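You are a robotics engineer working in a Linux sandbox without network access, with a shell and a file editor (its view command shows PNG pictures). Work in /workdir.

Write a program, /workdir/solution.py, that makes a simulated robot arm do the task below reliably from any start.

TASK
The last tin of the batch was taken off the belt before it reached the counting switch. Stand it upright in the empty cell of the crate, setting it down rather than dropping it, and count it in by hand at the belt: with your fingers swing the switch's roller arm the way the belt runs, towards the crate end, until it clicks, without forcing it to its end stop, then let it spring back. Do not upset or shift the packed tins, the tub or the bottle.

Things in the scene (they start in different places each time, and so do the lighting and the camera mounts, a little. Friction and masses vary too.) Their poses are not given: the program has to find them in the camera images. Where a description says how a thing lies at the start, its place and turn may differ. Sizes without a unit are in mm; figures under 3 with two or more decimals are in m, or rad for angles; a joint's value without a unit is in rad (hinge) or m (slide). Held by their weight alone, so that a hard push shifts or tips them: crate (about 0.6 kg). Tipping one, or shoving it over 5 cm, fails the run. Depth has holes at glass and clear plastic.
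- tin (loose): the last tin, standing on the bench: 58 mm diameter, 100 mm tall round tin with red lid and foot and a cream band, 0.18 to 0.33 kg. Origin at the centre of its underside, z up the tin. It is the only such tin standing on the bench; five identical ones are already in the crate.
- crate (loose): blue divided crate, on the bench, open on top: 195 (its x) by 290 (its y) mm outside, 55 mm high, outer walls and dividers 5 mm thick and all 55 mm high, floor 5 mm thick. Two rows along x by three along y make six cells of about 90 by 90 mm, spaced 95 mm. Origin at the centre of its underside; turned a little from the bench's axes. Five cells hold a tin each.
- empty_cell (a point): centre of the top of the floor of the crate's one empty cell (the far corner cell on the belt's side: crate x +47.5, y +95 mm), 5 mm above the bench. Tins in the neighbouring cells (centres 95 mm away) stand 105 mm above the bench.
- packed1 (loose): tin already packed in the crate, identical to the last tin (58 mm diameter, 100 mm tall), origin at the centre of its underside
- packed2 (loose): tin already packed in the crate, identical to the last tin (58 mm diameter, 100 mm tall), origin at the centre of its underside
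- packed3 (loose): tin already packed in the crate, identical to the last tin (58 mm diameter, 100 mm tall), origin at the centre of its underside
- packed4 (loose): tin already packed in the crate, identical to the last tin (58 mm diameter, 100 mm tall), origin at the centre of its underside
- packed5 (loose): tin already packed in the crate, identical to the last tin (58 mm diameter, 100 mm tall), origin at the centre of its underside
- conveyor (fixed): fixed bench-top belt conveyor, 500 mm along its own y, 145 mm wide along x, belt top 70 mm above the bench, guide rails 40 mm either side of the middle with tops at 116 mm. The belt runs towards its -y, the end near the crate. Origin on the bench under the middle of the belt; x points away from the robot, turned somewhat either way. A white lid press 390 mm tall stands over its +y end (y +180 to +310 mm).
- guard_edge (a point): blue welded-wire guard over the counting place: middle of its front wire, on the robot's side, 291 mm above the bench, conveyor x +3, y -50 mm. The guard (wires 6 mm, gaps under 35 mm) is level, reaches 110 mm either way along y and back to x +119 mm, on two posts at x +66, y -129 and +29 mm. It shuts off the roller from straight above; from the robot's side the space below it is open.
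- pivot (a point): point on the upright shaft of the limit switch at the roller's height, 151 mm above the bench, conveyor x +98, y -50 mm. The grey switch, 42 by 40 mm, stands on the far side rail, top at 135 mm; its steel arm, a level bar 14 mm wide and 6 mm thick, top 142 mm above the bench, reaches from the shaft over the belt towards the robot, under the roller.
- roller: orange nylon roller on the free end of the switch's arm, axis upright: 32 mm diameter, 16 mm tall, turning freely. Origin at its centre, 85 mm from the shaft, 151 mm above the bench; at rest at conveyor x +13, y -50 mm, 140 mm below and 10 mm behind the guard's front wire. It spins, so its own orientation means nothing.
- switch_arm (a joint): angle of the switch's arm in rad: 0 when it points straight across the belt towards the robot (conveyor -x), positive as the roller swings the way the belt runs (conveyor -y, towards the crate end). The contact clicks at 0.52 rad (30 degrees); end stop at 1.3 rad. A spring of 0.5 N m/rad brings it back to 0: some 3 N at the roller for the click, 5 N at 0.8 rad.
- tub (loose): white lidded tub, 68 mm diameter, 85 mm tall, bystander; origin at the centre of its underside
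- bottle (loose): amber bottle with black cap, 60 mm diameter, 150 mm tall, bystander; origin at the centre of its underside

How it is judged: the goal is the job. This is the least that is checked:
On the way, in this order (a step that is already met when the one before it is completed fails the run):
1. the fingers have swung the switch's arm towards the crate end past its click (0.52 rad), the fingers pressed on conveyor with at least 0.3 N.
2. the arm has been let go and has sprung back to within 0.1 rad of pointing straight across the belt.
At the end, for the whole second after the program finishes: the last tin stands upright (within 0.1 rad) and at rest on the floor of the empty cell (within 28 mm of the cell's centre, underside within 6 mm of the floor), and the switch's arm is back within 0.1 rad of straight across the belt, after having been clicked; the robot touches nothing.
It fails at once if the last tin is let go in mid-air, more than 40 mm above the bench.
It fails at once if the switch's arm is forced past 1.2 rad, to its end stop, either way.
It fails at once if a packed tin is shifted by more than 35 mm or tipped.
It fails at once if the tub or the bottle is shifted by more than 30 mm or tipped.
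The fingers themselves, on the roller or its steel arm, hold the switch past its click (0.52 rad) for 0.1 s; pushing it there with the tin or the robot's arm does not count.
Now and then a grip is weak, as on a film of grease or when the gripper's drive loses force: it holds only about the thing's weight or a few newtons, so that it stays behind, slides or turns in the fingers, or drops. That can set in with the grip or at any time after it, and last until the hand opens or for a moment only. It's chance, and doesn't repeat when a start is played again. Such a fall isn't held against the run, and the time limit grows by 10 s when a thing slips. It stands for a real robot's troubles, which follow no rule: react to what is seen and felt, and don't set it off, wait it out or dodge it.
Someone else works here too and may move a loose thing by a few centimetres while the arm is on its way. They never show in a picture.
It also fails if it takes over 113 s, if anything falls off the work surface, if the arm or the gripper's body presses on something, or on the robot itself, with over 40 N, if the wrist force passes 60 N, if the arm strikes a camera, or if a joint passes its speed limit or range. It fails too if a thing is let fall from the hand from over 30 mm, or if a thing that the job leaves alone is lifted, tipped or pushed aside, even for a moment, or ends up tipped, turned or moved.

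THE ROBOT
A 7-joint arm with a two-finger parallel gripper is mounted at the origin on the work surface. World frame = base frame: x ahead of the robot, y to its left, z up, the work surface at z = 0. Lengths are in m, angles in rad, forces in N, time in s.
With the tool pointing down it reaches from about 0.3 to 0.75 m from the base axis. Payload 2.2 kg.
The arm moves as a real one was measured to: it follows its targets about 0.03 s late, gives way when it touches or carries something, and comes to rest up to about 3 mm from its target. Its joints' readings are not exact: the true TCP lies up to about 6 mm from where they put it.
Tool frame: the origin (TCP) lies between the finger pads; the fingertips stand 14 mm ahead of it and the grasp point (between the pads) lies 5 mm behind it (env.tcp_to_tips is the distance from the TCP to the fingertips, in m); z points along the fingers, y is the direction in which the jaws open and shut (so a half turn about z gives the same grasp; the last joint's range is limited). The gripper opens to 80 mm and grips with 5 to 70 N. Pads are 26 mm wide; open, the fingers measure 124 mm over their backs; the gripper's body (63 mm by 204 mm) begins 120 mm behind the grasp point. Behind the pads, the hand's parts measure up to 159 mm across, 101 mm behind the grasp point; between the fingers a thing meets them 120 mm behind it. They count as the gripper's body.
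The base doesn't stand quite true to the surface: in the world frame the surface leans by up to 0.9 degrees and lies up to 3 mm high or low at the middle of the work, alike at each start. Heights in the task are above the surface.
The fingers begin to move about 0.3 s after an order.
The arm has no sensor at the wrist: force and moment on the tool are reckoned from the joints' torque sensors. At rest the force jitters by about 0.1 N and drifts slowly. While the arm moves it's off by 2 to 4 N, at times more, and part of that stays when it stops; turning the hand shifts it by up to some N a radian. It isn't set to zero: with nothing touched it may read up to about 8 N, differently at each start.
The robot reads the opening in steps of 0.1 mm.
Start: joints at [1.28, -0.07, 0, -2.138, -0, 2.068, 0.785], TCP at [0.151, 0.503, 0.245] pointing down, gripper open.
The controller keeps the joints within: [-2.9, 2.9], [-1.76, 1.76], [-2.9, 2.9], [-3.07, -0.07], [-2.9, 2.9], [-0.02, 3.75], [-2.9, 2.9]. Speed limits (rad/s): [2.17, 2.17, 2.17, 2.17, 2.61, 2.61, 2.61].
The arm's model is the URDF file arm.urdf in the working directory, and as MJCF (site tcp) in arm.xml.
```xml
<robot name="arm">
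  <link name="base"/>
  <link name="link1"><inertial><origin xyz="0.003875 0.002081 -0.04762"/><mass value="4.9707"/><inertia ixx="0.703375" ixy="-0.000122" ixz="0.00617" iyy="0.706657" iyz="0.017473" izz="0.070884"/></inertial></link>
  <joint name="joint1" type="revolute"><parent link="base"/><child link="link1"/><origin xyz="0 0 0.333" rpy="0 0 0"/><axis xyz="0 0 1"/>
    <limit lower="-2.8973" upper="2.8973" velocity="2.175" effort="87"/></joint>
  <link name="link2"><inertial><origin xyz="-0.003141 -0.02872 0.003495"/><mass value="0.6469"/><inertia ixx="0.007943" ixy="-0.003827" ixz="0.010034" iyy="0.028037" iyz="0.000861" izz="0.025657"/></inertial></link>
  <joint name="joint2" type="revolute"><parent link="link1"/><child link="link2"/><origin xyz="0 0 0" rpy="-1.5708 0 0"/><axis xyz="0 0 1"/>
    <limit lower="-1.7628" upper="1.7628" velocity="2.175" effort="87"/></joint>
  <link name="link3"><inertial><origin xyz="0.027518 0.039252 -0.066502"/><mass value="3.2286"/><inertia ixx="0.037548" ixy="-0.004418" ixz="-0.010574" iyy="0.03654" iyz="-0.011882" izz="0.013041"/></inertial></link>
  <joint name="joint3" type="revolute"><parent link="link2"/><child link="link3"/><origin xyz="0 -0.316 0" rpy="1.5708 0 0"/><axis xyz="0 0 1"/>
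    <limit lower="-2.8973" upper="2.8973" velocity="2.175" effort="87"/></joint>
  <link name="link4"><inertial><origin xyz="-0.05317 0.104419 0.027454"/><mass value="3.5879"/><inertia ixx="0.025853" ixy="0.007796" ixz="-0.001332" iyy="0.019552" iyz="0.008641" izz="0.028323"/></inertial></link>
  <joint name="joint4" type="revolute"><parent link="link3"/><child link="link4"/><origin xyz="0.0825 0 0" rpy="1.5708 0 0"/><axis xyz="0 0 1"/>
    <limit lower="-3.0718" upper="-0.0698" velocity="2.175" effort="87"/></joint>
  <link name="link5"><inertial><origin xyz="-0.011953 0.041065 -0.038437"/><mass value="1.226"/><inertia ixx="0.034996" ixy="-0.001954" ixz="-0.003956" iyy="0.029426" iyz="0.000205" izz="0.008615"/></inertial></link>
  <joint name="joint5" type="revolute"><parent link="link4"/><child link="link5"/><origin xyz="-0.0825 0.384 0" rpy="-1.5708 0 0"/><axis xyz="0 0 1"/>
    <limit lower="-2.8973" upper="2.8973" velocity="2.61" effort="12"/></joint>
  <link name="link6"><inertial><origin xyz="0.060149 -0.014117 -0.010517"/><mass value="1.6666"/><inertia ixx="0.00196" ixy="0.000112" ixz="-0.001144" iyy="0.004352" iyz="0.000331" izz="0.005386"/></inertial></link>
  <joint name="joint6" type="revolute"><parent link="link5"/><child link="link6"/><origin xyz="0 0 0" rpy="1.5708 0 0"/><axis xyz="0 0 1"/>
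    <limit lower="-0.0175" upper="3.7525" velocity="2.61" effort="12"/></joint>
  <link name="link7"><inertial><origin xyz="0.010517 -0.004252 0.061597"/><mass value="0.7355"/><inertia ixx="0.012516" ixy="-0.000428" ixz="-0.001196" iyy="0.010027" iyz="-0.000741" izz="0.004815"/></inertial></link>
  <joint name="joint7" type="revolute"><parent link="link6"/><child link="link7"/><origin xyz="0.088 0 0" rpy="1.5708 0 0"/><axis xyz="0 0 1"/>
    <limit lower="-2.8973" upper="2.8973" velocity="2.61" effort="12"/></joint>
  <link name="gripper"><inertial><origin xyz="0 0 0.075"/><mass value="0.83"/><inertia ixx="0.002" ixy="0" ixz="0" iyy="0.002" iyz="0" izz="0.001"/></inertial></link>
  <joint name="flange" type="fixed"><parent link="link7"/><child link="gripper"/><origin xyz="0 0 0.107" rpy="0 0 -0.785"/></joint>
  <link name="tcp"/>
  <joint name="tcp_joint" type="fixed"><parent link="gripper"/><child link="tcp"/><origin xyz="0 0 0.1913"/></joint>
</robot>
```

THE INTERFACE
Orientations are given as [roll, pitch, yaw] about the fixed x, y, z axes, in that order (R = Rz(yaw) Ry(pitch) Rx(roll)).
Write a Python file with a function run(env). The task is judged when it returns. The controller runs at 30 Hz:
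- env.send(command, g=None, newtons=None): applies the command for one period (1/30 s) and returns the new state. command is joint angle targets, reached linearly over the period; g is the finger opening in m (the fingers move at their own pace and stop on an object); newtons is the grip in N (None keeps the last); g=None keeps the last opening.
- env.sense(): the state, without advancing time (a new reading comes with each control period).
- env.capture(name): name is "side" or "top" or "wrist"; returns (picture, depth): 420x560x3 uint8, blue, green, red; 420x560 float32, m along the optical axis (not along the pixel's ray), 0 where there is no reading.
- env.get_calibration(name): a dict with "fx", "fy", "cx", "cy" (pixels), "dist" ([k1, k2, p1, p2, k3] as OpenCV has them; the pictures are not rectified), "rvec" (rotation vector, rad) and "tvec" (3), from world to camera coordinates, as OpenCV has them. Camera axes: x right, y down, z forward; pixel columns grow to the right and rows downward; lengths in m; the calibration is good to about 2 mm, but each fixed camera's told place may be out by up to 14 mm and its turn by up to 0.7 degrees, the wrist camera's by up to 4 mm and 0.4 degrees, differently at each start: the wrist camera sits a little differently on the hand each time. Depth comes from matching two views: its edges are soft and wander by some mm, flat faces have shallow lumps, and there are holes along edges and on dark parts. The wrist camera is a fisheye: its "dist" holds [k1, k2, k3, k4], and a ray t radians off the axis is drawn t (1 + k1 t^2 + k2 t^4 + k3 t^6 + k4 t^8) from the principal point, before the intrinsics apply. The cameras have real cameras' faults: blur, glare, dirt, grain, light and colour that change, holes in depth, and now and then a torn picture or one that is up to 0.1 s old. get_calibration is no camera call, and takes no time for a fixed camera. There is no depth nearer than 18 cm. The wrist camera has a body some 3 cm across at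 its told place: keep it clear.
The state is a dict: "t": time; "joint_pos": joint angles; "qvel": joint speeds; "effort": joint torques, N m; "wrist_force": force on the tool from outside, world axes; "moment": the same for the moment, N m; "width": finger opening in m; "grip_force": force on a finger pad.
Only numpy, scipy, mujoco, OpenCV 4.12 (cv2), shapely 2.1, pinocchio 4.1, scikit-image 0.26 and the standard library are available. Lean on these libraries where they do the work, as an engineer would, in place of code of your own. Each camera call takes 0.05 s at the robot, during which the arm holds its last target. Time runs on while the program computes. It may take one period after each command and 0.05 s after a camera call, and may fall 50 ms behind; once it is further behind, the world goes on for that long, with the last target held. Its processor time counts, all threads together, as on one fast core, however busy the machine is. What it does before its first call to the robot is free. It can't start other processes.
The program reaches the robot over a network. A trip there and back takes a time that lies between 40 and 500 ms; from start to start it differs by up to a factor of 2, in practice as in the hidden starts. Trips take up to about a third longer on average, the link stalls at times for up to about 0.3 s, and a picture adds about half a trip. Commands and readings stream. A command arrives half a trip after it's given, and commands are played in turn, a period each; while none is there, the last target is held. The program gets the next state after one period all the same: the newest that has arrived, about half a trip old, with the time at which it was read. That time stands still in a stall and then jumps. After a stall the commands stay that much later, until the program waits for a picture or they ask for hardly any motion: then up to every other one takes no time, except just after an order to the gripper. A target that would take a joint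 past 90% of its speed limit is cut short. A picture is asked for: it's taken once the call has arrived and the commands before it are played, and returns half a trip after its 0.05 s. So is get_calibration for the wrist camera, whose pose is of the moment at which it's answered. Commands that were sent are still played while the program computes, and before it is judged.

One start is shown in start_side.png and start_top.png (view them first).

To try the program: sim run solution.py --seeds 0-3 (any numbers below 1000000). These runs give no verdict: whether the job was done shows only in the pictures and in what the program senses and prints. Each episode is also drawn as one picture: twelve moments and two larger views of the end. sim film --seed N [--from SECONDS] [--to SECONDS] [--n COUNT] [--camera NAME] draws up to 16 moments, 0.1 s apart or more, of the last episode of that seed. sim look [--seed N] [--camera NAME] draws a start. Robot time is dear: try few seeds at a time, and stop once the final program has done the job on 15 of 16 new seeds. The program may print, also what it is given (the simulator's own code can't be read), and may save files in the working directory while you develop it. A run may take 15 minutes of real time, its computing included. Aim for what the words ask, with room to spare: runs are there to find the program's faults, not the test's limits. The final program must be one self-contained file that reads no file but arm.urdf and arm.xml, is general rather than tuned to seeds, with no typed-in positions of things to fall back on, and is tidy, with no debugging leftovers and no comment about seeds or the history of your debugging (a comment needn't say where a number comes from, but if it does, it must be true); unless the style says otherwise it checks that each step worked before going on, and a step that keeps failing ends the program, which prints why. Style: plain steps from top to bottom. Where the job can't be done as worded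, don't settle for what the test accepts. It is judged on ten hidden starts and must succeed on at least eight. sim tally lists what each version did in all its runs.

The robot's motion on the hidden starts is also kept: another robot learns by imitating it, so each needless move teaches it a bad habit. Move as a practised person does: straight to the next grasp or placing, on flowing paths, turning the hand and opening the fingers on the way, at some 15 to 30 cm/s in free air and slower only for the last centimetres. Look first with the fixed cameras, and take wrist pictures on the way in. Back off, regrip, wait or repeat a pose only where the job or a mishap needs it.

View /workdir/start_side.png

View /workdir/start_top.png

```bash
cd /workdir; ls -la; cat arm.xml; sim --help; sim run --help; sim film --help; sim look --help; nproc
```

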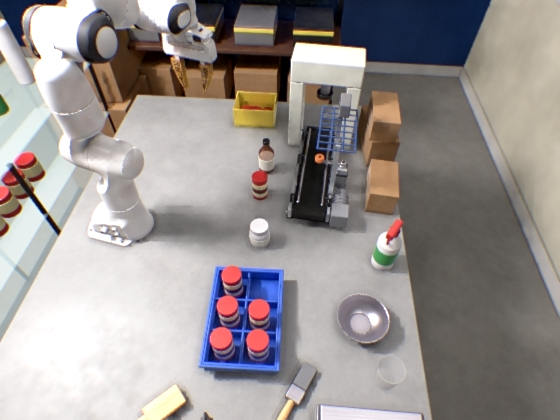

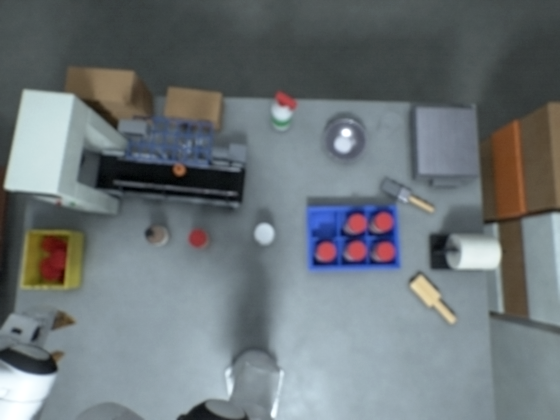

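```text
total 564
drwxr-xr-x  3 agent agent   4096 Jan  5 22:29 .
drwxr-xr-x 23 root  root    4096 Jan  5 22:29 ..
-rw-r--r--  1 agent agent   3568 Jan  1  1970 arm.urdf
-rw-r--r--  1 agent agent   2534 Jan  1  1970 arm.xml
drwxr-xr-x  2 agent agent   4096 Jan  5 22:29 pics
-rw-r--r--  1 agent agent 308317 Jan  1  1970 start_side.png
-rw-r--r--  1 agent agent 242071 Jan  1  1970 start_top.png
<mujoco model="arm">
  <compiler angle="radian" eulerseq="XYZ"/>
  <worldbody>
    <body name="link1" pos="0 0 0.333" euler="0 0 0">
      <joint name="joint1" axis="0 0 1" range="-2.8973 2.8973" armature="0.152"/>
      <inertial pos="0.003875 0.002081 -0.04762" mass="4.9707" fullinertia="0.703375 0.706657 0.070884 -0.000122 0.00617 0.017473"/>
      <body name="link2" pos="0 0 0" euler="-1.5708 0 0">
        <joint name="joint2" axis="0 0 1" range="-1.7628 1.7628" armature="0.056"/>
        <inertial pos="-0.003141 -0.02872 0.003495" mass="0.6469" fullinertia="0.007943 0.028037 0.025657 -0.003827 0.010034 0.000861"/>
        <body name="link3" pos="0 -0.316 0" euler="1.5708 0 0">
          <joint name="joint3" axis="0 0 1" range="-2.8973 2.8973" armature="0.11"/>
          <inertial pos="0.027518 0.039252 -0.066502" mass="3.2286" fullinertia="0.037548 0.03654 0.013041 -0.004418 -0.010574 -0.011882"/>
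          <body name="link4" pos="0.0825 0 0" euler="1.5708 0 0">
            <joint name="joint4" axis="0 0 1" range="-3.0718 -0.0698" armature="0.195"/>
            <inertial pos="-0.05317 0.104419 0.027454" mass="3.5879" fullinertia="0.025853 0.019552 0.028323 0.007796 -0.001332 0.008641"/>
            <body name="link5" pos="-0.0825 0.384 0" euler="-1.5708 0 0">
              <joint name="joint5" axis="0 0 1" range="-2.8973 2.8973" armature="0.11"/>
              <inertial pos="-0.011953 0.041065 -0.038437" mass="1.226" fullinertia="0.034996 0.029426 0.008615 -0.001954 -0.003956 0.000205"/>
              <body name="link6" pos="0 0 0" euler="1.5708 0 0">
                <joint name="joint6" axis="0 0 1" range="-0.0175 3.7525" armature="0.115"/>
                <inertial pos="0.060149 -0.014117 -0.010517" mass="1.6666" fullinertia="0.00196 0.004352 0.005386 0.000112 -0.001144 0.000331"/>
                <body name="link7" pos="0.088 0 0" euler="1.5708 0 0">
                  <joint name="joint7" axis="0 0 1" range="-2.8973 2.8973" armature="0.0372"/>
                  <inertial pos="0.010517 -0.004252 0.061597" mass="0.7355" fullinertia="0.012516 0.010027 0.004815 -0.000428 -0.001196 -0.000741"/>
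                  <body name="gripper" pos="0 0 0.107" euler="0 0 -0.785">
                    <inertial pos="0 0 0.075" mass="0.83" diaginertia="0.002 0.002 0.001"/>
                    <site name="tcp" pos="0 0 0.1913"/>
                  </body>
                </body>
              </body>
            </body>
          </body>
        </body>
      </body>
    </body>
  </worldbody>
</mujoco>usage: sim [-h] {run,look,film,tally} ...

positional arguments:
  {run,look,film,tally}

options:
  -h, --help            show this help message and exit
usage: sim run [-h] [--seeds SEEDS] [--film] program

positional arguments:
  program

options:
  -h, --help     show this help message and exit
  --seeds SEEDS
  --film
usage: sim film [-h] [--seed SEED] [--from START] [--to STOP] [--n N]
                [--camera CAMERA]

options:
  -h, --help       show this help message and exit
  --seed SEED
  --from START
  --to STOP
  --n N
  --camera CAMERA
usage: sim look [-h] [--seed SEED] [--camera CAMERA]

options:
  -h, --help       show this help message and exit
  --seed SEED
  --camera CAMERA
4
```

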